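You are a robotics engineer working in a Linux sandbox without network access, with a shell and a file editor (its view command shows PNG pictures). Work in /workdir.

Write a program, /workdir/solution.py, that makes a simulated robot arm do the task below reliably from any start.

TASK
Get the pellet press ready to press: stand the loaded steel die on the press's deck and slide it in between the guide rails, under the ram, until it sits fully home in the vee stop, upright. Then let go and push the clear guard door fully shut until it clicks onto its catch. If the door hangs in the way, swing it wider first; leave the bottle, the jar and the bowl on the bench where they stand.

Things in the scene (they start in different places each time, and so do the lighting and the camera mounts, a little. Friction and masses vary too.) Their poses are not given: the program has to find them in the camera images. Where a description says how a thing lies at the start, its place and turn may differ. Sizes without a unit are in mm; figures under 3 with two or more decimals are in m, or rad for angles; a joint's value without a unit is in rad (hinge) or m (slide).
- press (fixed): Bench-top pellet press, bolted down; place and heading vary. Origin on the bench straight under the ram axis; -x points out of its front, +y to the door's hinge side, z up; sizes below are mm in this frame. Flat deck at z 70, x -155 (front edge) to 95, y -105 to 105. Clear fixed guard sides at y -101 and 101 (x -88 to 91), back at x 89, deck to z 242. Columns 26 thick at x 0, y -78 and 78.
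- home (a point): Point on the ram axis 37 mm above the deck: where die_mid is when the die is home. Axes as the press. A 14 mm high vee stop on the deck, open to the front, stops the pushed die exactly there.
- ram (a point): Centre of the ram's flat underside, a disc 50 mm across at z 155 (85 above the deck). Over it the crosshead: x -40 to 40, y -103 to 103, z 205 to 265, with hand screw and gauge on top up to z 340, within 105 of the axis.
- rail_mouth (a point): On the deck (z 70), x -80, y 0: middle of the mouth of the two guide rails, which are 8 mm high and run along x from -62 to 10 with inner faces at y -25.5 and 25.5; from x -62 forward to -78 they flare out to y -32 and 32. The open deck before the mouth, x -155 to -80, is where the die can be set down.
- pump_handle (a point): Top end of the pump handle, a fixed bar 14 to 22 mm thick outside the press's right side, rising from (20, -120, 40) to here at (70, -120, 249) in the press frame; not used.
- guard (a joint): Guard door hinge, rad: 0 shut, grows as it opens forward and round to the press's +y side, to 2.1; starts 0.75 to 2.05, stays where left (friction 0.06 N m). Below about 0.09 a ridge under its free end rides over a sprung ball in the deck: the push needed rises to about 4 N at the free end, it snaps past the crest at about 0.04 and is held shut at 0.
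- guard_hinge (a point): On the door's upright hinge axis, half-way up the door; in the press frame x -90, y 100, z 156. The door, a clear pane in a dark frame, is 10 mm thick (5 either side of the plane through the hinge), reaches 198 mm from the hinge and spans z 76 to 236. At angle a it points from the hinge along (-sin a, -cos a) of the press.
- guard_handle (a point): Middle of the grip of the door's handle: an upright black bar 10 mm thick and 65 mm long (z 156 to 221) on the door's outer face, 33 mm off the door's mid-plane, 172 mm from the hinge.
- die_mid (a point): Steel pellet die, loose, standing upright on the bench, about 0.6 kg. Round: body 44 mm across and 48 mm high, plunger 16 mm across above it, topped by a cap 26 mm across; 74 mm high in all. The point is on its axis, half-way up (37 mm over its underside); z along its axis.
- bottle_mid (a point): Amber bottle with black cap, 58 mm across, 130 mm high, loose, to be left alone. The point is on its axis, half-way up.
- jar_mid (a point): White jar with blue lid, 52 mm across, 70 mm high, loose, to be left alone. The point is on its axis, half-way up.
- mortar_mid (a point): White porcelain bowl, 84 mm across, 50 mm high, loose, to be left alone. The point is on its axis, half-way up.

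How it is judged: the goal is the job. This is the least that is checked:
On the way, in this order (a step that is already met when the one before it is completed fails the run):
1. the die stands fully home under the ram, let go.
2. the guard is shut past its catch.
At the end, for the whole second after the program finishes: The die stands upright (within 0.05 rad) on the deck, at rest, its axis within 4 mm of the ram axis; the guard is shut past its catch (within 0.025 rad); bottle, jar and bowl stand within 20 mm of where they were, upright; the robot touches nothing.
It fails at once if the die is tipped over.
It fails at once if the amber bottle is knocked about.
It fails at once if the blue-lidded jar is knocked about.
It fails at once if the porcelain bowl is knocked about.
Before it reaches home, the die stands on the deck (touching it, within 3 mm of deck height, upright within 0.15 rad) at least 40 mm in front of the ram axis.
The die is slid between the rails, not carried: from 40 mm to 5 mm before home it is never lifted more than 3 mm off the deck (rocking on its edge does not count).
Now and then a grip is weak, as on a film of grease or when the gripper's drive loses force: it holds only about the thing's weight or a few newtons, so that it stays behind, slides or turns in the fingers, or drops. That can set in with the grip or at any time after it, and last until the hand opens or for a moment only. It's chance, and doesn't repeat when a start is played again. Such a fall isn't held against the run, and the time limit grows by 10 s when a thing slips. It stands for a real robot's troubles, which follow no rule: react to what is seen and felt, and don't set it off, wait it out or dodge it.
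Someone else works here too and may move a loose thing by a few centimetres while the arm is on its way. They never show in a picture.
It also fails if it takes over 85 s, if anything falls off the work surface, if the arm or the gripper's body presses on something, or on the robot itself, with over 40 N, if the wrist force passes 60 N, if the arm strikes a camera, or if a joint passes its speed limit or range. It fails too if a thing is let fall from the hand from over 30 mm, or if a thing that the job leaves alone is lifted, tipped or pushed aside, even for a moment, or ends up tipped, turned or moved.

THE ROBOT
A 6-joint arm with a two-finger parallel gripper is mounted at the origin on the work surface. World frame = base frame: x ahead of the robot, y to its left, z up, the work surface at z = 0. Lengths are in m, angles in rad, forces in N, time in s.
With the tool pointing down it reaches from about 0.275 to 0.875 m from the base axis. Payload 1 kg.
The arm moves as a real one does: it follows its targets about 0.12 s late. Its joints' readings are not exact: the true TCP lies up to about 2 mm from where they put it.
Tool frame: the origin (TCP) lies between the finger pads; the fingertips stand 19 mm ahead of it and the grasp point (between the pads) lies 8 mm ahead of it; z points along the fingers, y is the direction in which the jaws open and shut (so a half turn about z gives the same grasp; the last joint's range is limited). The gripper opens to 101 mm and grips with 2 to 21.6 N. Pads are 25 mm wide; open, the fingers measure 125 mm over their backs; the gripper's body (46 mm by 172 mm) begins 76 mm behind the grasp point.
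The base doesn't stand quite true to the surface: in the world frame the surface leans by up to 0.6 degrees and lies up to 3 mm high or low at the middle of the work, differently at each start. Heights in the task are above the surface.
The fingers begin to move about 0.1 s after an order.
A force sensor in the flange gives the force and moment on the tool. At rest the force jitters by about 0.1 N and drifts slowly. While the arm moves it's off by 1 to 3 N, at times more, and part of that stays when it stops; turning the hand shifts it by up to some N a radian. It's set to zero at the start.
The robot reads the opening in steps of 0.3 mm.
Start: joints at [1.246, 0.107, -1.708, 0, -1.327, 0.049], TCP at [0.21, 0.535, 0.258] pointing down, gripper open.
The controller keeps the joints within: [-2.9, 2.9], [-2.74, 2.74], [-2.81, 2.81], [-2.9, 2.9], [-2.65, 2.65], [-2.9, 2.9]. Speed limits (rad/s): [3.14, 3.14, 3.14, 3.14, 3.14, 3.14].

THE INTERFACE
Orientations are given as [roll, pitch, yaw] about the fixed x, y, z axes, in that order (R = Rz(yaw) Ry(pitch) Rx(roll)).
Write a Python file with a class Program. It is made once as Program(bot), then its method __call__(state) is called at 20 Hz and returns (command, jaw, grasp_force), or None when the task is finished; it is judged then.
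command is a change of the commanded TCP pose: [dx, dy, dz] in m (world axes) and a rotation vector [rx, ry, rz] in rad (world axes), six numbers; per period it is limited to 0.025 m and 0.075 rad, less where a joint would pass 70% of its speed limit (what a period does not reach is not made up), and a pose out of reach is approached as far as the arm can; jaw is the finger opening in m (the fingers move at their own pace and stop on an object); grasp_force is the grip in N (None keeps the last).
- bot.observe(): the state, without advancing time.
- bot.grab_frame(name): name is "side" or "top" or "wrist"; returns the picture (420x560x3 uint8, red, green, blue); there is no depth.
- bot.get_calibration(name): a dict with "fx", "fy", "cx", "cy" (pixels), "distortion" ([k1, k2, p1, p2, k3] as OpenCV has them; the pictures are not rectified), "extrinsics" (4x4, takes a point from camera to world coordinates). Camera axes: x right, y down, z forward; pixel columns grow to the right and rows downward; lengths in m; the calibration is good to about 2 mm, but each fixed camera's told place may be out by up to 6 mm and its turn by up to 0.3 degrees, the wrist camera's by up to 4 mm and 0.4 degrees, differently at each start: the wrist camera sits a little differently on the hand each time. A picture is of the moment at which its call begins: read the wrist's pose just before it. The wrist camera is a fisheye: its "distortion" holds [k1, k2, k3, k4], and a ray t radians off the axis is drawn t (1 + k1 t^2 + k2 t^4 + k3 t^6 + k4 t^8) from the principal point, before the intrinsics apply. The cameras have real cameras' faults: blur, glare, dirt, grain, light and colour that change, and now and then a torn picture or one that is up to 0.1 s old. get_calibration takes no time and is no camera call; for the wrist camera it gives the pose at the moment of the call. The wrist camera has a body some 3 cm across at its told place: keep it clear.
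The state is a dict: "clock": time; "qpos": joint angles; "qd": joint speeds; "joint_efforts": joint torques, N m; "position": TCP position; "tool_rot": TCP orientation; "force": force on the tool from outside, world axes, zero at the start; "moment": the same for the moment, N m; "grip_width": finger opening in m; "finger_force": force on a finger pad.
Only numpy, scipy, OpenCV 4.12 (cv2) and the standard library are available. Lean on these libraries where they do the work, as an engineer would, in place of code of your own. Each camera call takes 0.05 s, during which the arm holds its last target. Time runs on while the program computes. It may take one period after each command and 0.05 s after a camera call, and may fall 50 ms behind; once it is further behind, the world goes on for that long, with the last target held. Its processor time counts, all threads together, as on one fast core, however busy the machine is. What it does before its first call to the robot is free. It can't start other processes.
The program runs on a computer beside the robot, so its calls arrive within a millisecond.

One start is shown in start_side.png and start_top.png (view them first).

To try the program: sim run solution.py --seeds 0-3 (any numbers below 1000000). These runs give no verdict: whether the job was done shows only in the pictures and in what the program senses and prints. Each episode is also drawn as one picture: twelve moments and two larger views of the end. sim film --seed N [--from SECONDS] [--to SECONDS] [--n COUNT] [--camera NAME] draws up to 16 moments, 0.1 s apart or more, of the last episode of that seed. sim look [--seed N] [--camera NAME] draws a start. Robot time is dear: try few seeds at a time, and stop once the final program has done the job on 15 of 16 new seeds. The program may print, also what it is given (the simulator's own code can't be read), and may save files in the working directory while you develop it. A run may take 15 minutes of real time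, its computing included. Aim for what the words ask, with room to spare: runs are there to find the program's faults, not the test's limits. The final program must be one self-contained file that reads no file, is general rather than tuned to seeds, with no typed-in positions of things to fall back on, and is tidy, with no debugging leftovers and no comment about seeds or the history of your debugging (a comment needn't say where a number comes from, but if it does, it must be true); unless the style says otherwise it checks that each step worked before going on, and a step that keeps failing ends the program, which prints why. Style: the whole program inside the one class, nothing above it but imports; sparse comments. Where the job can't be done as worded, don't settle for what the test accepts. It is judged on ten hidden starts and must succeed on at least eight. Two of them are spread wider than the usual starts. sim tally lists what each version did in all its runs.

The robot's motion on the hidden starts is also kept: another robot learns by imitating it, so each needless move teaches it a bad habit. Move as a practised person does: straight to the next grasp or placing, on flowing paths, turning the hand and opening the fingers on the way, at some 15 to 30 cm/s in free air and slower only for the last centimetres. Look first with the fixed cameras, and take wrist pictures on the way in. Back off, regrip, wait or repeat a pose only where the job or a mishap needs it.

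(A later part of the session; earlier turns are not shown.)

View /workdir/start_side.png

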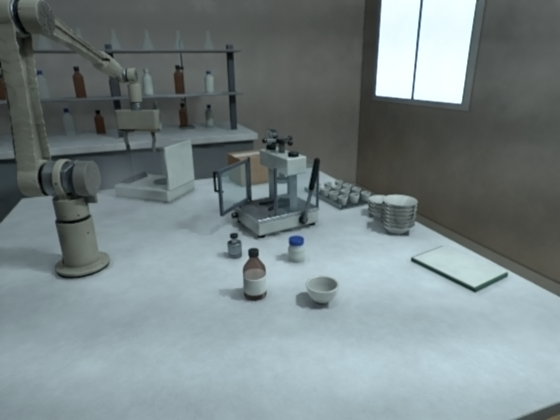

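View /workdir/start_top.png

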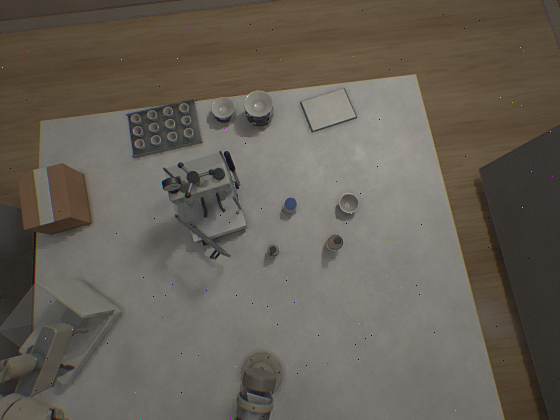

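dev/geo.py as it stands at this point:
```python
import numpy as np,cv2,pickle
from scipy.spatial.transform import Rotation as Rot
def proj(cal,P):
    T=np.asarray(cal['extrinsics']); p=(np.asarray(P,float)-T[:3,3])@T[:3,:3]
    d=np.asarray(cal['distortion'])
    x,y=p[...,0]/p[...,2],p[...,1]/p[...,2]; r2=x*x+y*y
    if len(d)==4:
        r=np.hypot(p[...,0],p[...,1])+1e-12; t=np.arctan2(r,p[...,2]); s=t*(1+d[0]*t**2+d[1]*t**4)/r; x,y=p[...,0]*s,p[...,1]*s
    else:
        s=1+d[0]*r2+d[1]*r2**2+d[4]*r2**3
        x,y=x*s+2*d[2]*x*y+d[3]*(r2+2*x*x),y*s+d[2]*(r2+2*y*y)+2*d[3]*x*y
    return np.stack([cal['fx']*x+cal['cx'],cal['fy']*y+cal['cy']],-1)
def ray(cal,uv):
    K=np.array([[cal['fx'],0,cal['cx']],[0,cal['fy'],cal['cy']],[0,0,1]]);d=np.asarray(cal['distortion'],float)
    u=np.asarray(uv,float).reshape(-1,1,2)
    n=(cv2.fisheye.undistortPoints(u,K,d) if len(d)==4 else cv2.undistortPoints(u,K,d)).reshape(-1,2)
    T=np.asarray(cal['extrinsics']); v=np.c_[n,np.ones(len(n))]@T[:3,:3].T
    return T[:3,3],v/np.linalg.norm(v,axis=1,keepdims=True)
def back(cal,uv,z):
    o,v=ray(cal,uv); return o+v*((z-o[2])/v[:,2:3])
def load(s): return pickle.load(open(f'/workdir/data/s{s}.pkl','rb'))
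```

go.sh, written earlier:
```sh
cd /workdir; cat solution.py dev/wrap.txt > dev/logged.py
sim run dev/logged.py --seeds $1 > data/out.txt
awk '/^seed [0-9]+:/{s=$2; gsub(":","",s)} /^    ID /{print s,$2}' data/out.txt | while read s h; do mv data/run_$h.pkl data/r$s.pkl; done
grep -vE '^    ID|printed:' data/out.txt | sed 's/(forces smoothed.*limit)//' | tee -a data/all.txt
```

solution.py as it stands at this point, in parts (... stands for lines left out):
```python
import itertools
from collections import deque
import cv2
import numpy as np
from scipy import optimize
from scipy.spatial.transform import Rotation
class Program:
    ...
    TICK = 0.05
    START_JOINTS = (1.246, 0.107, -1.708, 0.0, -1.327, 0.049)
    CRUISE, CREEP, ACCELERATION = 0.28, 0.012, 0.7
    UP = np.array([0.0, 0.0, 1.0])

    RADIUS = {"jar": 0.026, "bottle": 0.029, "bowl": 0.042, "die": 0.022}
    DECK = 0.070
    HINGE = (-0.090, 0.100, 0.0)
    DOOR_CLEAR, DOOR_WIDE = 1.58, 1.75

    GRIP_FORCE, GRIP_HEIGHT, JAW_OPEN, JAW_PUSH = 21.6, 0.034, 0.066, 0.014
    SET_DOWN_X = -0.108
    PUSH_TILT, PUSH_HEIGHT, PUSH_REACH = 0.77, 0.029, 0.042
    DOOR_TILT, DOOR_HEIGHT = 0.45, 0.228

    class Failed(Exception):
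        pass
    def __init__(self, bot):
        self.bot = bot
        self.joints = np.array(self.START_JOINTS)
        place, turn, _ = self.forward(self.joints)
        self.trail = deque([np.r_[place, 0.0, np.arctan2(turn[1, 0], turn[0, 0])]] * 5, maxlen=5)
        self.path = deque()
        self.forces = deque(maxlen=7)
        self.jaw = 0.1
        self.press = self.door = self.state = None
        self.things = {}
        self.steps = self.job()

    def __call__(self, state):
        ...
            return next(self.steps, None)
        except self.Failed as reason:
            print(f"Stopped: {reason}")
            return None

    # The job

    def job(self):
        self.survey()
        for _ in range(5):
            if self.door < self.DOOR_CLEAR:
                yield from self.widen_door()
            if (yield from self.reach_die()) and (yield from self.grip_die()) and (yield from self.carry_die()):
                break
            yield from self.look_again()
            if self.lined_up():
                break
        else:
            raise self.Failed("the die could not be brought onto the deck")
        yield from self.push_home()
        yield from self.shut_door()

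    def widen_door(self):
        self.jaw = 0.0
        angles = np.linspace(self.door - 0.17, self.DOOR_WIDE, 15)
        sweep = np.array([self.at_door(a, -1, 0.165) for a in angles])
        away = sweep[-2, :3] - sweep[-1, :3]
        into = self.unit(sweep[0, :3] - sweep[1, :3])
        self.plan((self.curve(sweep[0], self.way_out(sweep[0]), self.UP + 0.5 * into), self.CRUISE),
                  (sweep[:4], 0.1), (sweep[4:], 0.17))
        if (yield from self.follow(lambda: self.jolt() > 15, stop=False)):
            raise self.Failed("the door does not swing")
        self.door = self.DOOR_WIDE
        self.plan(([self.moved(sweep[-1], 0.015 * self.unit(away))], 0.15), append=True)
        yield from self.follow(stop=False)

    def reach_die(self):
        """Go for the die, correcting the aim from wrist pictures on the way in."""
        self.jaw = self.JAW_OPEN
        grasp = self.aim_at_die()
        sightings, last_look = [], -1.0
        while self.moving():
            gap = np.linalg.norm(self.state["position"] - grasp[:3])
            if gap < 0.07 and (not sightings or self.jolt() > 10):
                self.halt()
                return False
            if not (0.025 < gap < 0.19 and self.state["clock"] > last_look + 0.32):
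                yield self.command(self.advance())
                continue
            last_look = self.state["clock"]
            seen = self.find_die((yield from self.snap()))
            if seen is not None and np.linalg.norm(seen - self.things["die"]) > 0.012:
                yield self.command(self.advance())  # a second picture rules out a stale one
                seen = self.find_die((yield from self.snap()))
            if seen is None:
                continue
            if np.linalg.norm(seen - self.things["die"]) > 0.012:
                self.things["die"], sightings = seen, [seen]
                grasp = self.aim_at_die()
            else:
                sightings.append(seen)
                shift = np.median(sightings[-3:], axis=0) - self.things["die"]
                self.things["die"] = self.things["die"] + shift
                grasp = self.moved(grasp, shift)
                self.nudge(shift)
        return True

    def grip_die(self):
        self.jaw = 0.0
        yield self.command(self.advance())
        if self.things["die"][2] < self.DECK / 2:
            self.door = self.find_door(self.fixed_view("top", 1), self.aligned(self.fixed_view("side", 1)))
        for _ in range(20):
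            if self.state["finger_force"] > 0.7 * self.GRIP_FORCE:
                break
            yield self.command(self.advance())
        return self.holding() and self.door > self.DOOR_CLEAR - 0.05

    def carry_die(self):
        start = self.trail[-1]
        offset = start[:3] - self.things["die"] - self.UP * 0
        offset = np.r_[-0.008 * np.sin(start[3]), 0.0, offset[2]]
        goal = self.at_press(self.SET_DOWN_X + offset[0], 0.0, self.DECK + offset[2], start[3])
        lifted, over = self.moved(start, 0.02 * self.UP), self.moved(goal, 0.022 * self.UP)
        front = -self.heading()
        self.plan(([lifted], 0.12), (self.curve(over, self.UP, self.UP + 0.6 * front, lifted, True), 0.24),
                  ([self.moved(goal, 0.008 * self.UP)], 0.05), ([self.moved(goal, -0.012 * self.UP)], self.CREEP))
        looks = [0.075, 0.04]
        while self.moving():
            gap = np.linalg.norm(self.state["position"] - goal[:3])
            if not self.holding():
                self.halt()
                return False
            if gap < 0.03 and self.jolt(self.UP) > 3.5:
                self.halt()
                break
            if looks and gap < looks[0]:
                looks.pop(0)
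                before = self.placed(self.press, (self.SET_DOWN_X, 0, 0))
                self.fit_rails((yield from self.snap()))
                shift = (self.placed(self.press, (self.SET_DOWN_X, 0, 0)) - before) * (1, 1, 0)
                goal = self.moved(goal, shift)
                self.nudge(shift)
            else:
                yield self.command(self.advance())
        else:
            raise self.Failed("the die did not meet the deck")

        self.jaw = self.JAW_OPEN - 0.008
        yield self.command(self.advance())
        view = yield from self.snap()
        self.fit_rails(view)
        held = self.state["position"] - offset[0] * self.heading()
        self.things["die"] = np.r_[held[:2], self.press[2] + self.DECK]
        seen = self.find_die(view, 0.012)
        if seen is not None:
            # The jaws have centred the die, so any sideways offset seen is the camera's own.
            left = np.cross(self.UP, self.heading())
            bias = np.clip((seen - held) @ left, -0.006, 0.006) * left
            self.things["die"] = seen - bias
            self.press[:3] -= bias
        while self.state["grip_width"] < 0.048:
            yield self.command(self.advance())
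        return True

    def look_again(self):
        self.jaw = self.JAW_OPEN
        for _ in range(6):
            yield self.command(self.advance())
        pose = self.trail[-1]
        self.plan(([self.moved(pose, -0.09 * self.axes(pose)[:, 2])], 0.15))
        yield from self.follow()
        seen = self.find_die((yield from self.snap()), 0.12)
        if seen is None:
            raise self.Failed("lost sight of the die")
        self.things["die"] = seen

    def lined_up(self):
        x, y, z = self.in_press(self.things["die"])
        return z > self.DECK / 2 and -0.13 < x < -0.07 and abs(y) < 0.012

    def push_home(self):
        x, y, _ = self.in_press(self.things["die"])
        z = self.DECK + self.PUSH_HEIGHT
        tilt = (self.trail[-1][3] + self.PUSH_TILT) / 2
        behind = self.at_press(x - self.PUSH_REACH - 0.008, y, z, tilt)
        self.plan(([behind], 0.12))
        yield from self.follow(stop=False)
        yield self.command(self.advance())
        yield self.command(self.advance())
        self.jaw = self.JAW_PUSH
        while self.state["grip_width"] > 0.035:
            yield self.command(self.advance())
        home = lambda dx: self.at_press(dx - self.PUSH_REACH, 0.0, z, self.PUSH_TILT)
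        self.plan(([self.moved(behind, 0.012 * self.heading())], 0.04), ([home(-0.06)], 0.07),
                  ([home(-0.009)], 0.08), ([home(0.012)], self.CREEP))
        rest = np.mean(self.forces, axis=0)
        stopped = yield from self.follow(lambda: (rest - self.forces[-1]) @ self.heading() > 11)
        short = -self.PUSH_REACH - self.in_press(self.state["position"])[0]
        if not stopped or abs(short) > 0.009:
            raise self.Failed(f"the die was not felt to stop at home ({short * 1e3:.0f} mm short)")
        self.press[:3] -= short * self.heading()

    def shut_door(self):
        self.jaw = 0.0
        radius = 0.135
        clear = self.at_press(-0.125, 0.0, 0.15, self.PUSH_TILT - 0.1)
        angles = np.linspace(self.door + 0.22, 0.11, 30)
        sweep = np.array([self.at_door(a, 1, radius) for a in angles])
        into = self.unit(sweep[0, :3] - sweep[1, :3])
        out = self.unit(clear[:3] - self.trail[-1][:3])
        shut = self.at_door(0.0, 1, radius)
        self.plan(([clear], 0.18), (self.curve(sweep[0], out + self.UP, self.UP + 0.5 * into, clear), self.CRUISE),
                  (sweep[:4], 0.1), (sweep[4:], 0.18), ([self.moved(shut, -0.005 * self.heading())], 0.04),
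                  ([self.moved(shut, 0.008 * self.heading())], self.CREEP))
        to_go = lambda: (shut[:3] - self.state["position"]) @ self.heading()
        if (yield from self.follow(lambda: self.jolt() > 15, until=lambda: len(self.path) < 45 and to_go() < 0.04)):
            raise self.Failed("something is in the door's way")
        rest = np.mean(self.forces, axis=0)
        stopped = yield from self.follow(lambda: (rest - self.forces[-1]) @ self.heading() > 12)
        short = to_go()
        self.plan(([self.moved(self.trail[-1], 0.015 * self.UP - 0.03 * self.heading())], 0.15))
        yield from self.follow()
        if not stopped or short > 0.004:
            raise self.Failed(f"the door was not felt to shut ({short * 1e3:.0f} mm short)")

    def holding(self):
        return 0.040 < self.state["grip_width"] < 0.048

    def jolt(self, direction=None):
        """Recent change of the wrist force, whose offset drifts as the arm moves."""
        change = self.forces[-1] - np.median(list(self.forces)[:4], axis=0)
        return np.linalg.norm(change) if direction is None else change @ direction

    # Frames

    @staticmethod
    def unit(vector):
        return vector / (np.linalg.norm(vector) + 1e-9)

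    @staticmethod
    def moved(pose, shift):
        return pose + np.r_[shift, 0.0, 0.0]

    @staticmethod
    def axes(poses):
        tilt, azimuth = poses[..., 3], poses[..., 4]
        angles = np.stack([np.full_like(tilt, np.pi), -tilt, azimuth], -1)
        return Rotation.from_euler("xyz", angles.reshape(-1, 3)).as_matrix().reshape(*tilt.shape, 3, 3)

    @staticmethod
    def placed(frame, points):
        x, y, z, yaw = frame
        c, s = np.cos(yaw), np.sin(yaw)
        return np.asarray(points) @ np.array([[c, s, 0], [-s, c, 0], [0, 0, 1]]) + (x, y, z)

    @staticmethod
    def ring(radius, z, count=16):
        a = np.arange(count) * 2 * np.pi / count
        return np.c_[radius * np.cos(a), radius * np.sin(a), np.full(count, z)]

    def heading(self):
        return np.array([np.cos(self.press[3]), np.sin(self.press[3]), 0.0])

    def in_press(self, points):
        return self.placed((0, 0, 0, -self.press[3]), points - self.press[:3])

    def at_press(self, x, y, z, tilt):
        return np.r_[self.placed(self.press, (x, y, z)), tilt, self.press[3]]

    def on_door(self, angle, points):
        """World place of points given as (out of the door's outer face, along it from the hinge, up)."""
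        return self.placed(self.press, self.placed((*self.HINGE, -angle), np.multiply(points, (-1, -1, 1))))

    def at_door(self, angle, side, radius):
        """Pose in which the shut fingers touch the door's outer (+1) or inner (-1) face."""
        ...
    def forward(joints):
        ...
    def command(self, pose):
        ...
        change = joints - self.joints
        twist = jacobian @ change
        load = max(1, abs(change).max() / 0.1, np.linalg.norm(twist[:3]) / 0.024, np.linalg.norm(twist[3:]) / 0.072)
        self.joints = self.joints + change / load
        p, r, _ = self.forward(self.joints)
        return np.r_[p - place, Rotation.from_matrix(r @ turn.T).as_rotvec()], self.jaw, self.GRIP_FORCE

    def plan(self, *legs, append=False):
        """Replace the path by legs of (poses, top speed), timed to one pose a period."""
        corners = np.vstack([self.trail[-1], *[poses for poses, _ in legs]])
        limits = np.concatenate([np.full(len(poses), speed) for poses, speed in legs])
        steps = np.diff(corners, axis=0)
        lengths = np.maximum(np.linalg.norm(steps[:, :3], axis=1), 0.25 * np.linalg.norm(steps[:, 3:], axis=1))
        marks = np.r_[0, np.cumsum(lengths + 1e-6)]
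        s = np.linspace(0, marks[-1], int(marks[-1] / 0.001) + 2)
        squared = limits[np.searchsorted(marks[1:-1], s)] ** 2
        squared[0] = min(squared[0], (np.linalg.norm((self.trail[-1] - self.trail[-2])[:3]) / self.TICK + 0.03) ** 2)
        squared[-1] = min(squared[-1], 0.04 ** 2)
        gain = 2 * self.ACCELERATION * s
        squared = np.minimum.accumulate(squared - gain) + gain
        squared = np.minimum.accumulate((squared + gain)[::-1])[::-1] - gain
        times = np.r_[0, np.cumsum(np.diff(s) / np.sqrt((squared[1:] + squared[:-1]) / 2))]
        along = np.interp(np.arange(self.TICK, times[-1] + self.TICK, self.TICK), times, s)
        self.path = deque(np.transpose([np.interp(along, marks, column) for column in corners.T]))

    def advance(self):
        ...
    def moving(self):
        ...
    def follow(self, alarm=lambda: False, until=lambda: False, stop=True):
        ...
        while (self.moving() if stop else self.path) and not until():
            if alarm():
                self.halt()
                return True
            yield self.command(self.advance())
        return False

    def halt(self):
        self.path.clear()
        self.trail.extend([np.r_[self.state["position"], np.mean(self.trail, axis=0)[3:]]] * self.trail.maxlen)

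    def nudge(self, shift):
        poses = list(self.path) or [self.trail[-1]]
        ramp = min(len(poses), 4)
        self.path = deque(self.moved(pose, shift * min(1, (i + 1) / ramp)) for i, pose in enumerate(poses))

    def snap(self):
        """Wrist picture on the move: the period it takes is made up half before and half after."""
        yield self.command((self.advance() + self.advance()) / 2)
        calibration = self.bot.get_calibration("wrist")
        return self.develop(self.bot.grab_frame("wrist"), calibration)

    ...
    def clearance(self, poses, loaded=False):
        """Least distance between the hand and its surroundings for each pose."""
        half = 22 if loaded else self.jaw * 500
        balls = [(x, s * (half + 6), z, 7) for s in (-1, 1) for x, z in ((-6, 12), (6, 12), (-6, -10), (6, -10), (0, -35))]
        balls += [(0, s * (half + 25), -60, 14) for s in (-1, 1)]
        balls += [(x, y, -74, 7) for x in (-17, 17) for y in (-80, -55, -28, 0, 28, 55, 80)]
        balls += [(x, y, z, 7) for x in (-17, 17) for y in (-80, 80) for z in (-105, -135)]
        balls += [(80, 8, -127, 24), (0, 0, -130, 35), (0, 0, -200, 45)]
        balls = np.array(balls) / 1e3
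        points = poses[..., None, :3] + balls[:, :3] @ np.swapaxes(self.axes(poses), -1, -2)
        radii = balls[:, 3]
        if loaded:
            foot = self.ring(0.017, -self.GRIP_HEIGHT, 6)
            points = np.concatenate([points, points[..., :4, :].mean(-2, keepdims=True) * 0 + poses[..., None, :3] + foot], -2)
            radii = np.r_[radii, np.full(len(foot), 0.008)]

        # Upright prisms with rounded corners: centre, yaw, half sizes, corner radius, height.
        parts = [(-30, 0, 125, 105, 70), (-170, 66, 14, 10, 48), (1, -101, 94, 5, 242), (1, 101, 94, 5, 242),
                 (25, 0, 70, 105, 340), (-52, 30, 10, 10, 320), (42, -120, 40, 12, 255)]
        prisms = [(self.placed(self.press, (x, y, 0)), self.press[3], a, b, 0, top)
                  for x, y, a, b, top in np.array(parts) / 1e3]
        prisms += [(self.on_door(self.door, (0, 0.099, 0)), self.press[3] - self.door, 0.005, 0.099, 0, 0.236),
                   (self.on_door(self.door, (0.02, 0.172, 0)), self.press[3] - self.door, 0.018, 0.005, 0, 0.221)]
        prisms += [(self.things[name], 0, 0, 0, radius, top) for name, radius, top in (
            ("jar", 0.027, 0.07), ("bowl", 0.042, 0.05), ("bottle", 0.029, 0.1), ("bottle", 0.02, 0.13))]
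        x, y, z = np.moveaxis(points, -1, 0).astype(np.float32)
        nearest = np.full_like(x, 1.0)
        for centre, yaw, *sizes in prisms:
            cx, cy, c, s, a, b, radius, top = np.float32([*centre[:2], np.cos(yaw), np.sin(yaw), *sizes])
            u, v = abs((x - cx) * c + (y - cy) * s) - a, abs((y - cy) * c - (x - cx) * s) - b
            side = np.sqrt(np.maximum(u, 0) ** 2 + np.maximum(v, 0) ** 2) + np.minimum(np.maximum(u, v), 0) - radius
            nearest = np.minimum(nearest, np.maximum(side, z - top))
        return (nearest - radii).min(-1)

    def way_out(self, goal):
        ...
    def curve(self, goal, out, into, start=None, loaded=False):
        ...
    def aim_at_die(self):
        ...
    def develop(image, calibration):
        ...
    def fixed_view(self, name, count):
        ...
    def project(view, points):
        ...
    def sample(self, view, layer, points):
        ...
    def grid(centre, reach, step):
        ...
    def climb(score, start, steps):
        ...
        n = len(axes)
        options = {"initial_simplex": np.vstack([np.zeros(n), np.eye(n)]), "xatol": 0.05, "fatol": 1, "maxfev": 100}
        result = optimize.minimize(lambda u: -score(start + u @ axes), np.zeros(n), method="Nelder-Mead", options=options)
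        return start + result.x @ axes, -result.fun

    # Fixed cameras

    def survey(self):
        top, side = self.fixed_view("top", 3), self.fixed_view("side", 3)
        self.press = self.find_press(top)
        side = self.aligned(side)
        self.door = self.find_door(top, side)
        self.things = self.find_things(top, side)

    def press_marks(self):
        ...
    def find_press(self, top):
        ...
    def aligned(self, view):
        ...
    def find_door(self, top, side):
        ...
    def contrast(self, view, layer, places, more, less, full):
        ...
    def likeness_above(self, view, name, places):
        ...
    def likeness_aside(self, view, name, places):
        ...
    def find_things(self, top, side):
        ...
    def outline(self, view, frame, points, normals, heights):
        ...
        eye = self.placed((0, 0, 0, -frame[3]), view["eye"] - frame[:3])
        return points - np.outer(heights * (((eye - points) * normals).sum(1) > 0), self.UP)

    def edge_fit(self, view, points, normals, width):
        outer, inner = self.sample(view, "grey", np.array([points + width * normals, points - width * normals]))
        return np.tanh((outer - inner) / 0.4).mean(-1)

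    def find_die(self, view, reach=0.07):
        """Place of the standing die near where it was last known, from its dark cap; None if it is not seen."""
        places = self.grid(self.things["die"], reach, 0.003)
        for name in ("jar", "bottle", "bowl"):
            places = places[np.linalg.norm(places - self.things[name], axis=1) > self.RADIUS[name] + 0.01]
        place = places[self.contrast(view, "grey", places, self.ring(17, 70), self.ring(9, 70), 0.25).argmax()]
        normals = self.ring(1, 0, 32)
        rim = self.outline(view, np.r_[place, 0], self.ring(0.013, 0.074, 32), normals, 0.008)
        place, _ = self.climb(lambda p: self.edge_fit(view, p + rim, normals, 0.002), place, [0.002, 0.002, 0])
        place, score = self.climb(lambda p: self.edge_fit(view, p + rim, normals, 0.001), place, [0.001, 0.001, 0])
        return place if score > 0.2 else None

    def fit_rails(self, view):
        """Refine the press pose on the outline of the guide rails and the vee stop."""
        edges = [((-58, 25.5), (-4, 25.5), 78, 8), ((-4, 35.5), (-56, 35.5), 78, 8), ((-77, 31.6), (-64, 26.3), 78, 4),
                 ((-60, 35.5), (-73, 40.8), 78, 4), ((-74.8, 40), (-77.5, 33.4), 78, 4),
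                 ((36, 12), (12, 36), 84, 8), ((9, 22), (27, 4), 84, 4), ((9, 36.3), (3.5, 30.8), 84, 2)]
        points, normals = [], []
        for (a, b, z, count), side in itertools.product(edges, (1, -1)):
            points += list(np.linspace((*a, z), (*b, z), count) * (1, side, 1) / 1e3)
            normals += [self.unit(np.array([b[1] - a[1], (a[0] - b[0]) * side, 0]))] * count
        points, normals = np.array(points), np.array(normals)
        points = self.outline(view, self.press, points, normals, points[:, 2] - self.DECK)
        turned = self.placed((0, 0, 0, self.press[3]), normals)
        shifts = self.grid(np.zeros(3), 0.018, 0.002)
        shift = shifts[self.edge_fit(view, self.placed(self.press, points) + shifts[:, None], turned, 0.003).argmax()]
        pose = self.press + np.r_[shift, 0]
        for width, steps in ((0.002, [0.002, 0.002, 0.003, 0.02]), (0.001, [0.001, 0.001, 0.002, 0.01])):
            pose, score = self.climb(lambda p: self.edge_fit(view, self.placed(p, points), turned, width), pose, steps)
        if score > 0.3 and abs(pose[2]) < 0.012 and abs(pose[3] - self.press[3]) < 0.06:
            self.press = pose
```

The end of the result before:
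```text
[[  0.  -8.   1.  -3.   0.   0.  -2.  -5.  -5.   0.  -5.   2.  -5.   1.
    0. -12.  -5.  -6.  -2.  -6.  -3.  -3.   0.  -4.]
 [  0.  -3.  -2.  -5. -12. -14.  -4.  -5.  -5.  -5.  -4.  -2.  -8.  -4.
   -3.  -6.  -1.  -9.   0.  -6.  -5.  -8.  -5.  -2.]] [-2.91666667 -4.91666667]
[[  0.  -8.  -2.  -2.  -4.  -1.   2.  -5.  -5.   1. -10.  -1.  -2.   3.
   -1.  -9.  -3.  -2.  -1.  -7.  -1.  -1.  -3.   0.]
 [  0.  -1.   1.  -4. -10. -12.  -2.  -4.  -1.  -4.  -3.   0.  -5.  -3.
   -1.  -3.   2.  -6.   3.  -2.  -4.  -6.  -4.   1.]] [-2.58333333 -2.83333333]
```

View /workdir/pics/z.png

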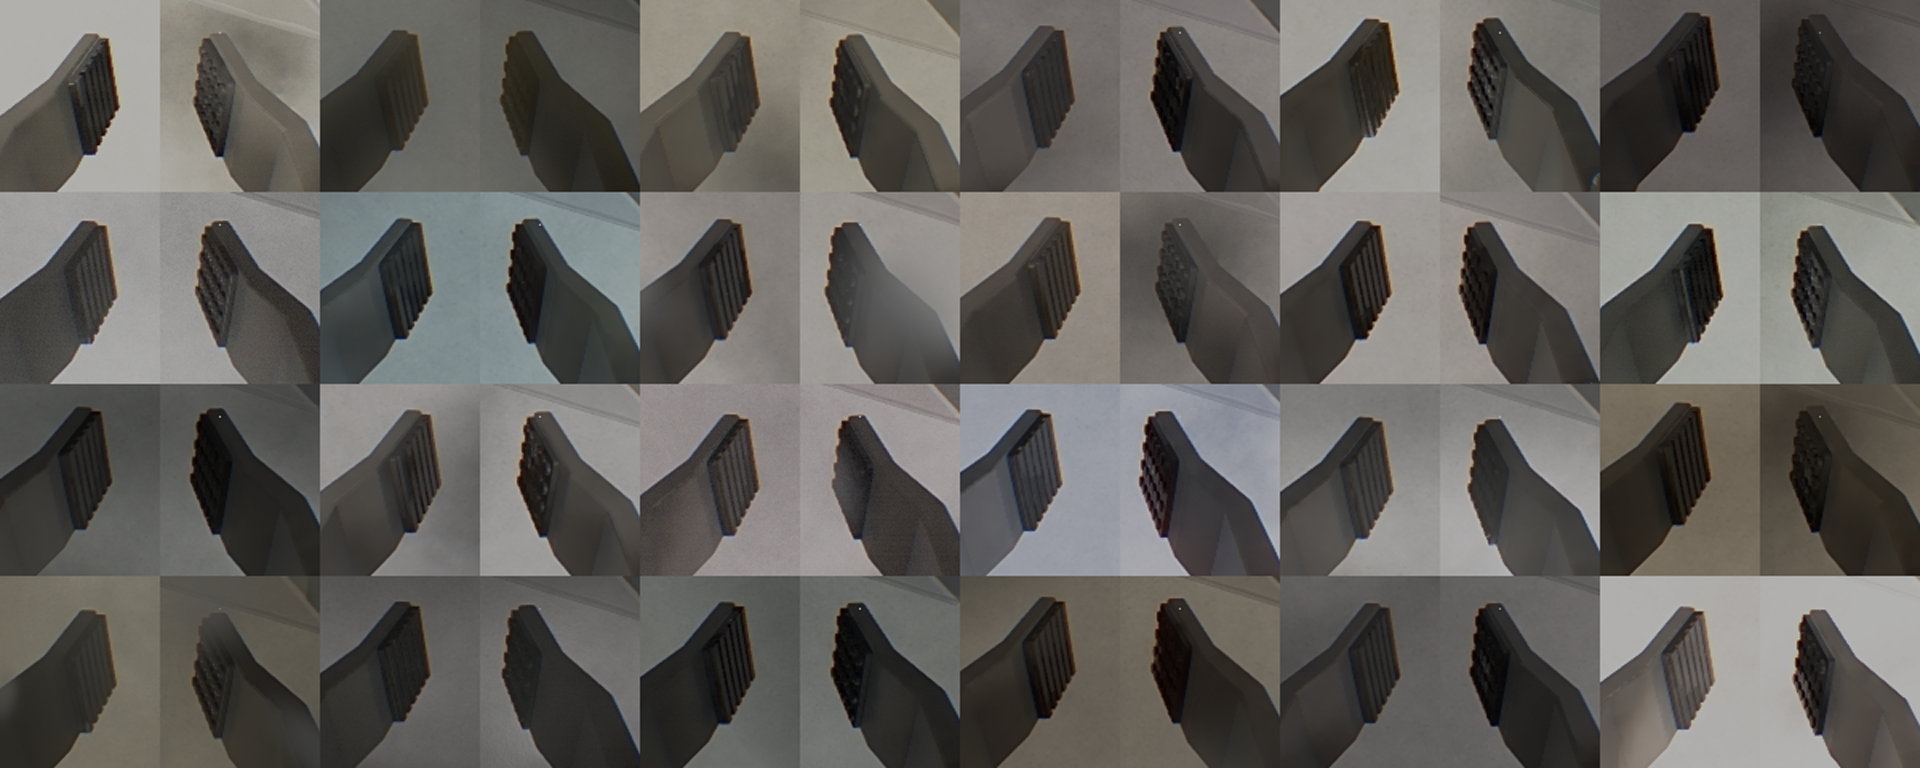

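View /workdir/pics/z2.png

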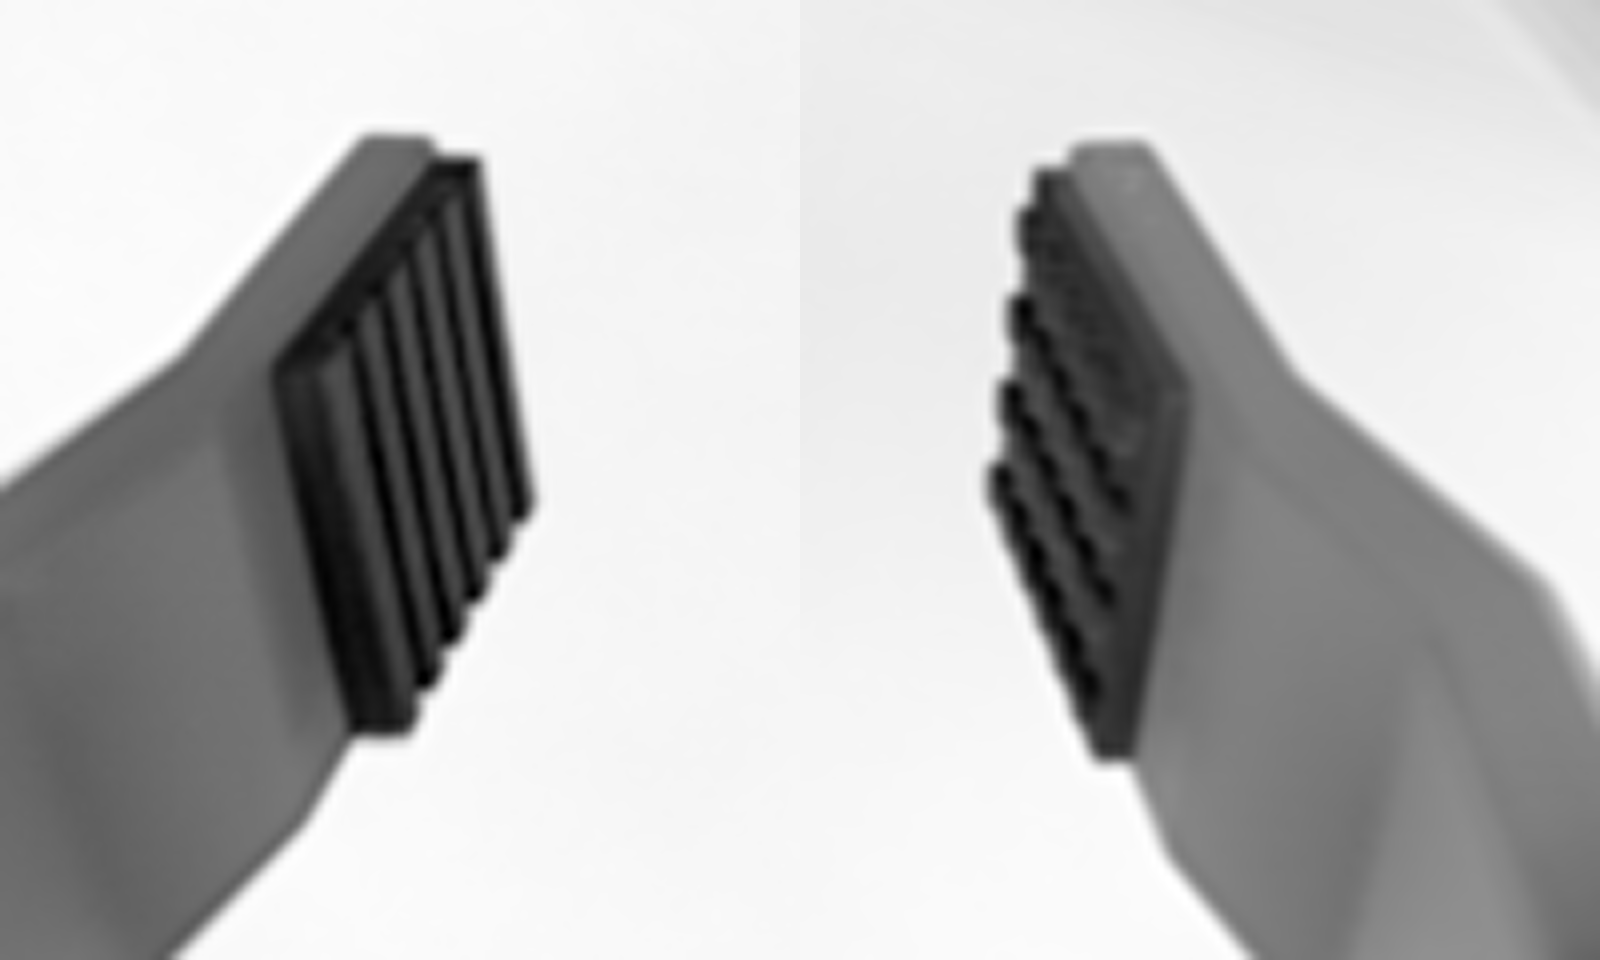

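```bash
cd /workdir; python3 - <<'E'
import sys; sys.path.insert(0,'dev')
from geo import *
np.set_printoptions(precision=1,suppress=True)
d=load(16);st=d['state'];T=np.eye(4);T[:3,:3]=Rot.from_euler('xyz',st['tool_rot']).as_matrix();T[:3,3]=st['position']
cal=dict(d['wrist_cal'],extrinsics=np.linalg.inv(T)@d['wrist_cal']['extrinsics'])
for n,a,b in[('tipout',(362,135),(347,143)),('tipin',(432,137),(272,145)),('padtop',(482,158),(237,170)),('padfar',(535,505),(185,495)),('padnear',(412,738),(297,760)),('knee',(180,357),(497,373))]:
    o,v1=ray(cal,(90+(a[0]+.5)/8-.5,240+(a[1]+.5)/8-.5));o,v2=ray(cal,(345+(b[0]+.5)/8-.5,240+(b[1]+.5)/8-.5));v1=v1[0];v2=v2[0]
    m=np.array([1,-1,1]);t=np.linalg.lstsq(np.c_[v1,-v2*m],o*m-o,rcond=None)[0]
    s=n+str((o+t[0]*v1)*1e3)
    for y in (.0504,.054,.058): s+=' | %s %s'%((o+v1*(-y-o[1])/v1[1])*1e3,(o+v2*(y-o[1])/v2[1])*1e3)
    print(s)
E
```

```text
tipout[ 19.2 -51.9   2.8] | [ 20.7 -50.4  -0.4] [21.3 50.4 -1.7] | [ 17.1 -54.    7.4] [16.3 54.   9.1] | [ 13.  -58.   16.1] [10.7 58.  21. ]
tipin[ 19.2 -47.9   2.9] | [ 16.5 -50.4   8.7] [15.4 50.4 11. ] | [ 12.6 -54.   17.1] [ 9.8 54.  22.9] | [  8.2 -58.   26.4] [ 3.7 58.  36. ]
padtop[ 14.4 -48.5  10.7] | [ 12.1 -50.4  15.5] [11.  50.4 17.3] | [  7.9 -54.   24.3] [ 5.  54.  29.6] | [  3.3 -58.   34. ] [-1.5 58.  43.4]
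padfar[ -3.5 -45.8   3.8] | [-10.6 -50.4  15. ] [-12.2  50.4  20.2] | [-16.2 -54.   23.8] [-20.1  54.   32.8] | [-22.4 -58.   33.5] [-28.9  58.   46.8]
padnear[ -9.9 -49.7 -10. ] | [-11.  -50.4  -8.6] [-11.5  50.4  -8. ] | [-16.6 -54.   -1.2] [-19.3  54.    2.2] | [-22.8 -58.    6.9] [-28.   58.   13.6]
knee[ 18.1 -52.9 -19.7] | [ 20.6 -50.4 -24. ] [ 21.6  50.4 -25.6] | [ 16.9 -54.  -17.7] [ 16.6  54.  -16.9] | [ 12.9 -58.  -10.6] [11.1 58.  -7.2]
```

```bash
cd /workdir; python3 - <<'E'
s=open('solution.py').read()
a=s.index("    # The job"); b=s.index("    # Frames")
s=s[:a]+'''    # The job

    def job(self):
        self.survey()
        for _ in range(5):
            if self.door < self.DOOR_CLEAR:
                yield from self.widen_door()
            if (yield from self.reach_die()) and (yield from self.carry_die()):
                break
            yield from self.look_again()
            if self.lined_up():
                break
        else:
            raise self.Failed("the die could not be brought onto the deck")
        yield from self.push_home()
        yield from self.shut_door()

    def widen_door(self):
        self.jaw = 0.0
        sweep = np.array([self.at_door(a, -1, 0.165) for a in np.linspace(self.door - 0.17, self.DOOR_WIDE, 15)])
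        into = self.UP + 0.5 * self.unit((sweep[0] - sweep[1])[:3])
        off = self.at_door(self.DOOR_WIDE - 0.06, -1, 0.165)
        self.plan((self.curve(sweep[0], self.way_out(sweep[0]), into), self.CRUISE),
                  (sweep[:4], 0.12), (sweep[4:], 0.18), ([off], 0.15))
        if (yield from self.follow(lambda: self.jolt() > 15, stop=False)):
            raise self.Failed("the door does not swing")
        self.door, self.door_seen = self.DOOR_WIDE, False

    def reach_die(self):
        """Go for the die, correcting the aim from wrist pictures on the way in."""
        self.jaw = self.JAW_OPEN
        grasp = self.aim_at_die()
        sightings, next_look = [], 0.0
        while self.moving():
            gap = np.linalg.norm(self.state["position"] - grasp[:3])
            if gap < 0.045 and not sightings or gap < 0.09 and self.jolt() > 10:
                self.halt()
                return False
            if not (0.022 < gap < 0.17 and self.state["clock"] > next_look):
                yield self.command(self.advance())
                continue
            next_look = self.state["clock"] + 0.27
            seen = self.find_die((yield from self.snap()))
            if seen is not None and np.linalg.norm(seen - self.things["die"]) > 0.014:
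                yield self.command(self.advance())
                seen = self.find_die((yield from self.snap()))  # a second picture rules out a stale one
            if seen is None:
                continue
            if np.linalg.norm(seen - self.things["die"]) > 0.014:
                self.things["die"], sightings = seen, [seen]
                grasp = self.aim_at_die()
            else:
                sightings.append(seen)
                shift = np.median(sightings[-3:], axis=0) - self.things["die"]
                self.things["die"] = self.things["die"] + shift
                grasp = self.moved(grasp, shift)
                self.nudge(shift)
        return True

    def carry_die(self):
        """Grip the die and stand it before the rails; False, with the hand empty, if it ends up elsewhere."""
        start = self.trail[-1]
        for _ in range(3):
            empty = self.forces[-1][2]
            yield from self.close_jaws()
            if not self.holding() or self.door < self.DOOR_CLEAR:
                return False
            lead = 0.008 * np.sin(start[3])
            goal = self.at_press(self.SET_DOWN_X - lead, 0.0, self.DECK + start[2] - self.things["die"][2], start[3])
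            lifted, over = self.moved(start, 0.02 * self.UP), self.moved(goal, 0.022 * self.UP)
            self.plan(([lifted], 0.09), (self.curve(over, self.UP, self.UP - 0.6 * self.heading(), lifted, True), 0.24),
                      ([self.moved(goal, 0.007 * self.UP)], 0.06), ([self.moved(goal, -0.02 * self.UP)], 0.018))
            yield from self.follow(until=lambda: self.state["position"][2] > start[2] + 0.003)
            if empty - self.forces[-1][2] > 3.5 and self.state["finger_force"] > self.FIRM:
                break
            self.halt()  # the die is staying behind
            self.plan(([start], 0.05))
            yield from self.follow(lambda: self.jolt(self.UP) > 8)
            yield from self.open_jaws()
            self.plan(([start], 0.05))
            yield from self.follow()
        else:
            return False

        looks = [0.09, 0.045]
        while self.moving():
            away = self.state["position"] - goal[:3]
            if not self.holding():
                yield from self.after_slip()
                return False
            if np.linalg.norm(away[:2]) < 0.012 and self.jolt(self.UP) > 3.0:
                break
            if looks and np.linalg.norm(away) < looks[0]:
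                looks.pop(0)
                before = self.placed(self.press, (self.SET_DOWN_X, 0, 0))
                self.fit_rails((yield from self.snap()))
                shift = (self.placed(self.press, (self.SET_DOWN_X, 0, 0)) - before) * (1, 1, 0)
                goal = self.moved(goal, shift)
                self.nudge(shift)
            else:
                yield self.command(self.advance())
        else:
            raise self.Failed("the die did not meet the deck")
        self.halt()
        self.things["die"] = self.standing(self.state["position"] + lead * self.heading())
        self.jaw = self.JAW_OPEN
        self.fit_rails((yield from self.snap()))
        yield from self.open_jaws()
        return True

    def after_slip(self):
        """Stop; if the die still hangs in the fingers by its cap, stand it on the nearest free place."""
        self.things["die"] = self.standing(self.state["position"])
        self.halt(back=False)
        yield from self.wait(0.4)
        if self.state["grip_width"] < 0.01:
            return
        pose = self.trail[-1]
        places = self.standing(self.grid(pose[:3], 0.2, 0.01))
        poses = np.c_[places + 0.065 * self.UP, np.tile(pose[3:], (len(places), 1))]
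        room = np.minimum(self.clearance(self.moved(poses, -0.005 * self.UP), True), self.clearance(poses))
        level = np.ptp(self.standing(places[:, None] + self.ring(0.03, 0, 8))[..., 2], axis=1) == 0
        best = (np.linalg.norm((places - pose[:3])[:, :2], axis=1) + (room < 0.012) + ~level).argmin()
        above = self.moved(poses[best], max(0.015, pose[2] - poses[best, 2]) * self.UP)
        self.things["die"] = places[best]
        self.plan(([np.r_[pose[:2], above[2:]], above], 0.1), ([self.moved(poses[best], 0.015 * self.UP)], 0.08),
                  ([self.moved(poses[best], -0.03 * self.UP)], 0.025))
        yield from self.follow(lambda: self.jolt(self.UP) > 3.5 or self.state["grip_width"] < 0.01)

    def look_again(self):
        """Draw back to where the wrist camera overlooks the place the die was last known at."""
        yield from self.open_jaws()
        pose, die = self.trail[-1], self.things["die"]
        view = np.r_[die + 0.15 * self.UP, pose[3:]]
        if die[2] > self.DECK / 2:
            view[4] = self.press[3]
        view[:3] -= 0.04 * self.axes(view)[:, 2]
        while self.clearance(view[None])[0] < 0.005 and view[2] < 0.4:
            view = self.moved(view, 0.01 * (self.UP - self.heading()))
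        self.plan((self.curve(view, self.way_out(view), -self.UP), 0.2))
        yield from self.follow()
        for _ in range(3):
            seen = self.find_die((yield from self.snap()), 0.14)
            if seen is not None:
                self.things["die"] = seen
                return
        raise self.Failed("the die is not to be seen standing anywhere near")

    def lined_up(self):
        x, y, z = self.in_press(self.things["die"])
        return z > self.DECK / 2 and -0.135 < x < -0.09 and abs(y) < 0.012

    def push_home(self):
        """Push the die along the rails in the notch between the nearly shut fingertips until it stops."""
        z, tilt = self.DECK + self.PUSH_HEIGHT, self.PUSH_TILT
        x, y, _ = self.in_press(self.things["die"])
        behind = self.at_press(x - self.PUSH_REACH - 0.009, y, z, (self.trail[-1][3] + tilt) / 2)
        self.plan(([behind], 0.13))
        yield from self.follow(until=lambda: np.linalg.norm(self.state["position"] - behind[:3]) < 0.018)
        self.jaw = self.JAW_PUSH
        yield from self.wait(0.6, lambda: self.state["grip_width"] < 0.05)
        rest = np.median(self.forces, axis=0)
        pushing = lambda die_x: self.at_press(die_x - self.PUSH_REACH, 0.0, z, tilt)
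        short = lambda: -self.PUSH_REACH - self.in_press(self.state["position"])[0]
        stopped = lambda: (rest - self.forces[-1]) @ self.heading() > (10 if short() < 0.006 else 18)
        self.plan(([behind, self.moved(behind, 0.012 * self.heading())], 0.05), ([pushing(-0.06), pushing(-0.005)], 0.09),
                  ([pushing(0.014)], self.CREEP))
        for _ in range(3):
            if (yield from self.follow(stopped)) and abs(short()) < 0.007:
                self.press[:3] -= short() * self.heading()
                return
            self.plan(([pushing(-short() - 0.015)], 0.05), ([pushing(0.014)], 2 * self.CREEP))
            yield from self.wait(0.3)
        raise self.Failed(f"the die was not felt to stop at home ({short() * 1e3:.0f} mm short)")

    def shut_door(self):
        """Reach over the door and sweep it round until it stands firm beyond its catch."""
        radius = 0.135
        clear = self.at_press(-0.125, 0.0, 0.15, self.PUSH_TILT - 0.1)
        sweep = np.array([self.at_door(a, 1, radius) for a in np.linspace(self.door + 0.22, 0.11, 30)])
        out = self.UP + self.unit((clear - self.trail[-1])[:3])
        into = self.UP + 0.5 * self.unit((sweep[0] - sweep[1])[:3])
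        shut = self.at_door(0.0, 1, radius)
        last_bit = ([shut], 0.04), ([self.moved(shut, 0.016 * self.heading())], self.CREEP)
        self.plan(([clear], 0.18), (self.curve(sweep[0], out, into, clear), self.CRUISE),
                  (sweep[:4], 0.12), (sweep[4:], 0.18), *last_bit)
        yield from self.wait(0.4)
        self.jaw = 0.0
        short = lambda: (shut[:3] - self.state["position"]) @ self.heading()
        near = lambda: np.linalg.norm(shut[:3] - self.state["position"]) < 0.035
        if (yield from self.follow(lambda: self.jolt() > 20, near)):
            raise self.Failed("something is in the way of shutting the door")
        rest = np.median(self.forces, axis=0)
        stopped = lambda: (rest - self.forces[-1]) @ self.heading() > (9 if short() < 0.004 else 24)
        for _ in range(3):
            latched = (yield from self.follow(stopped)) and short() < 0.005
            self.plan(([self.moved(self.trail[-1], 0.01 * latched * self.UP - 0.03 * self.heading())], 0.15))
            yield from self.follow()
            if latched:
                return
            self.plan(*last_bit)
        raise self.Failed("the door was not felt to shut past its catch")

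    def close_jaws(self):
        self.jaw = 0.0
        yield self.command(self.advance())
        if not self.door_seen:
            self.door = self.find_door(self.fixed_view("top", 1), self.aligned(self.fixed_view("side", 1)))
            self.door_seen = True
        yield from self.wait(0.6, lambda: self.state["finger_force"] > self.FIRM)

    def open_jaws(self):
        self.jaw = self.JAW_OPEN
        yield from self.wait(0.8, lambda: self.state["grip_width"] > 0.052)

    def holding(self):
        return 0.040 < self.state["grip_width"] < 0.048

    def jolt(self, direction=None):
        """Recent change of the wrist force, whose offset drifts as the arm moves."""
        change = self.forces[-1] - np.median(list(self.forces)[:4], axis=0)
        return np.linalg.norm(change) if direction is None else change @ direction

'''+s[b:]
s=s.replace('''GRIP_FORCE, GRIP_HEIGHT, JAW_OPEN, JAW_PUSH = 21.6, 0.034, 0.066, 0.014''','''GRIP_FORCE, FIRM = 21.6, 16.0
    GRIP_HEIGHT, JAW_OPEN, JAW_PUSH = 0.034, 0.066, 0.014''')
s=s.replace("self.forces = deque(maxlen=7)","self.forces = deque(maxlen=9)")
s=s.replace('''        self.things = {}
        self.steps''','''        self.door_seen = True
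        self.mount_error = np.zeros(3)
        self.things = {}
        self.steps''')
s=s.replace("return pose + np.r_[shift, 0.0, 0.0]","return pose + np.r_[shift, 0.0, 0.0]")
s=s.replace('''    def at_press(self''','''    def standing(self, points):
        """The points, dropped onto the deck or the bench."""
        x, y, _ = np.moveaxis(self.in_press(points), -1, 0)
        level = self.press[2] + self.DECK * ((abs(x + 0.03) < 0.125) & (abs(y) < 0.105))
        return points * (1, 1, 0) + np.multiply.outer(level, self.UP)

    def at_press(self''')
s=s.replace("def plan(self, *legs, append=False)","def plan(self, *legs)")
s=s.replace('''    def halt(self):
        self.path.clear()
        self.trail.extend([np.r_[self.state["position"], np.mean(self.trail, axis=0)[3:]]] * self.trail.maxlen)
''','''    def wait(self, seconds, until=lambda: False):
        for _ in range(round(seconds / self.TICK)):
            if until():
                return
            yield self.command(self.advance())

    def halt(self, back=True):
        """Drop the path. The target runs ahead of the arm, so on contact it is taken back to where the arm is."""
        pose = np.mean(self.trail, axis=0)
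        if back:
            pose[:3] = self.state["position"]
        self.path.clear()
        self.trail.extend([pose] * self.trail.maxlen)
''')
s=s.replace('''        calibration = self.bot.get_calibration("wrist")
        return self.develop(self.bot.grab_frame("wrist"), calibration)
''','''        return self.wrist_view()
''')
s=s.replace('''    @staticmethod
    def project(''','''    def wrist_view(self):
        calibration = self.bot.get_calibration("wrist")
        view = self.develop(self.bot.grab_frame("wrist"), calibration)
        view["eye"] = view["eye"] + np.asarray(calibration["extrinsics"])[:3, :3] @ self.mount_error
        return view

    @staticmethod
    def project(''')
s=s.replace('''    def survey(self):
''','''    def survey(self):
        self.fit_fingers(self.wrist_view())
''')
s=s.replace("points[..., :4, :].mean(-2, keepdims=True) * 0 + ","")
a=s.index("    def find_die("); b=s.index("    def fit_rails(")
s=s[:a]+'''    def fit_fingers(self, view):
        """Find how far the wrist camera sits from its told place, from the outline of the open fingers."""
        edges = [((-10, 0, 17), (10, 0, 17), (0, -1, 0), 6), ((-11.5, 0, -6), (-11.5, 0, 15), (-0.6, -0.8, 0), 6),
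                 ((12, 7.7, -7), (12, 7.7, 17), (0.6, 0.8, 0), 6), ((12, 4, 18.7), (12, 7, 18.7), (1, 0, 0), 3),
                 ((-11.5, 1, -8.3), (-11.5, 3, -8.3), (-1, 0, 0), 3)]
        points, normals = [], []
        for (a, b, normal, count), side in itertools.product(edges, (1, -1)):
            points += list((np.linspace(a, b, count) / 1e3 + (0, self.state["grip_width"] / 2, 0)) * (1, side, 1))
            normals += [np.multiply(normal, (1, side, 1))] * count
        turn = Rotation.from_euler("xyz", self.state["tool_rot"])
        points, normals = turn.apply(points) + self.state["position"], turn.apply(normals)
        shifts = self.grid(np.zeros(3), 0.007, 0.001)
        shift = shifts[self.edge_fit(view, points + shifts[:, None], normals, 0.0015).argmax()]
        for width in (0.0012, 0.0006):
            shift, score = self.climb(lambda s: self.edge_fit(view, points + s, normals, width), shift, [0.001] * 3)
        if score > 0.15 and np.linalg.norm(shift) < 0.009:
            self.mount_error = -shift @ np.asarray(view["cal"]["extrinsics"])[:3, :3]

    def die_fit(self, view, places, width):
        """How clearly the rims of the die's cap and body show as circles about each place."""
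        rims = np.array([[self.ring(radius + w, z, 24) for w in (width, -width)] for radius, z in ((0.013, 0.074), (0.022, 0.048))])
        grey = self.sample(view, "grey", places[..., None, :] + rims.reshape(-1, 3)).reshape(*places.shape[:-1], 2, 2, 24)
        across = np.tanh((grey[..., 0, :] - grey[..., 1, :]) / 0.2)
        along = np.tanh(abs(grey - np.roll(grey, 1, -1)) / 0.4).mean(-2)
        return (0.6 * abs(across) + 0.4 * across - 0.4 * along).mean((-1, -2))

    def find_die(self, view, reach=0.066):
        """Place of the standing die near where it was last known; None if it is not seen."""
        places = self.standing(self.grid(self.things["die"], reach, 0.003))
        for name in ("jar", "bottle", "bowl"):
            places = places[np.linalg.norm(places - self.things[name], axis=1) > self.RADIUS[name] + 0.01]
        place = places[self.die_fit(view, places, 0.0025).argmax()]
        place, score = self.climb(lambda p: self.die_fit(view, p, 0.0012), place, [0.0015, 0.0015, 0])
        self.score = score
        return place if score > 0.25 else None

'''+s[b:]
open('solution.py','w').write(s)
w=open('dev/wrap.txt').read()
w=w.replace("s.note('die', g, r)","s.note('die', g, r, getattr(s,'score',0))").replace("""def halt(s):
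        s.note('halt', s.in_press(s.state['position']), s.forces[-1]); super().halt()""","""def halt(s, *a, **k):
        s.note('halt', s.in_press(s.state['position']), s.forces[-1]); super().halt(*a, **k)""").replace("'put_back'","'after_slip', 'close_jaws'").replace("s.note('survey', ","s.note('survey', s.mount_error, ")
open('dev/wrap.txt','w').write(w)
E
cat > dev/tf.py <<'E'
import sys,time; sys.path.insert(0,'dev'); sys.path.insert(0,'.')
from geo import *
from solution import Program
np.set_printoptions(precision=1,suppress=True,linewidth=220)
for k in range(24):
    d=load(k);p=Program(None);p.state=d['state'];c=p.climb;sc=[]
    def cl(*a):
        r=c(*a);sc.append(r[1]);return r
    p.climb=cl
    p.fit_fingers(p.develop(d['wrist'][0],d['wrist_cal']));print(k,p.mount_error*1e3,round(sc[-1],2))
E
python3 dev/tf.py; bash dev/go.sh 11-14
```

```text
0 [-0.8 -1.8 -0.3] 0.82
1 [ 3.1 -1.2 -1.1] 0.87
2 [ 0.1 -2.  -2.3] 0.89
3 [0.4 0.4 0.8] 0.9
4 [ 0.2  2.1 -3.7] 0.94
5 [-0.4  3.7 -2. ] 0.88
6 [-0.8 -0.3  2. ] 0.94
7 [1.5 0.1 0.1] 0.96
8 [ 2.  -0.6 -0.7] 0.93
9 [-1.1  0.5  0.1] 0.8
10 [ 3.1 -1.  -3.3] 0.96
11 [-0.7 -1.8 -2.8] 0.96
12 [0.9 1.3 2.4] 0.96
13 [-1.4  0.2  0.7] 0.94
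14 [-0.4 -1.1 -0.6] 0.93
15 [4.1 0.4 2. ] 0.95
16 [ 1.2 -1.8  1.2] 0.95
17 [1.3 2.3 2.7] 0.89
18 [-0.1 -2.1  1.2] 0.83
19 [ 2.7 -0.3 -1.7] 0.94
20 [0.4 0.4 1.3] 0.97
21 [0.5 1.6 0.5] 0.96
22 [-0.  -0.5 -2.7] 0.93
23 [ 0.1 -1.1  2. ] 0.9
seed 11: ran (20.91 s, 0.21 s of it while the program computed)
  peaks : {'wrist_N': 17.12, 'joint_speed': 0.58}
seed 12: ran (21.91 s, 0.21 s of it while the program computed)
  peaks : {'wrist_N': 29.41, 'joint_speed': 0.51}
seed 13: ran (19.81 s, 0.21 s of it while the program computed)
  peaks : {'wrist_N': 13.58, 'joint_speed': 0.49}; upsets: ['die was moved 32 mm at 3.1 s']
seed 14: ran (18.86 s, 0.21 s of it while the program computed)
  peaks : {'wrist_N': 15.73, 'joint_speed': 0.42}
seed 11 drawn, picture: /workdir/pics/film_34_11.png
seed 12 drawn, picture: /workdir/pics/film_34_12.png
seed 13 drawn, picture: /workdir/pics/film_34_13.png
seed 14 drawn, picture: /workdir/pics/film_34_14.png
4 run
```

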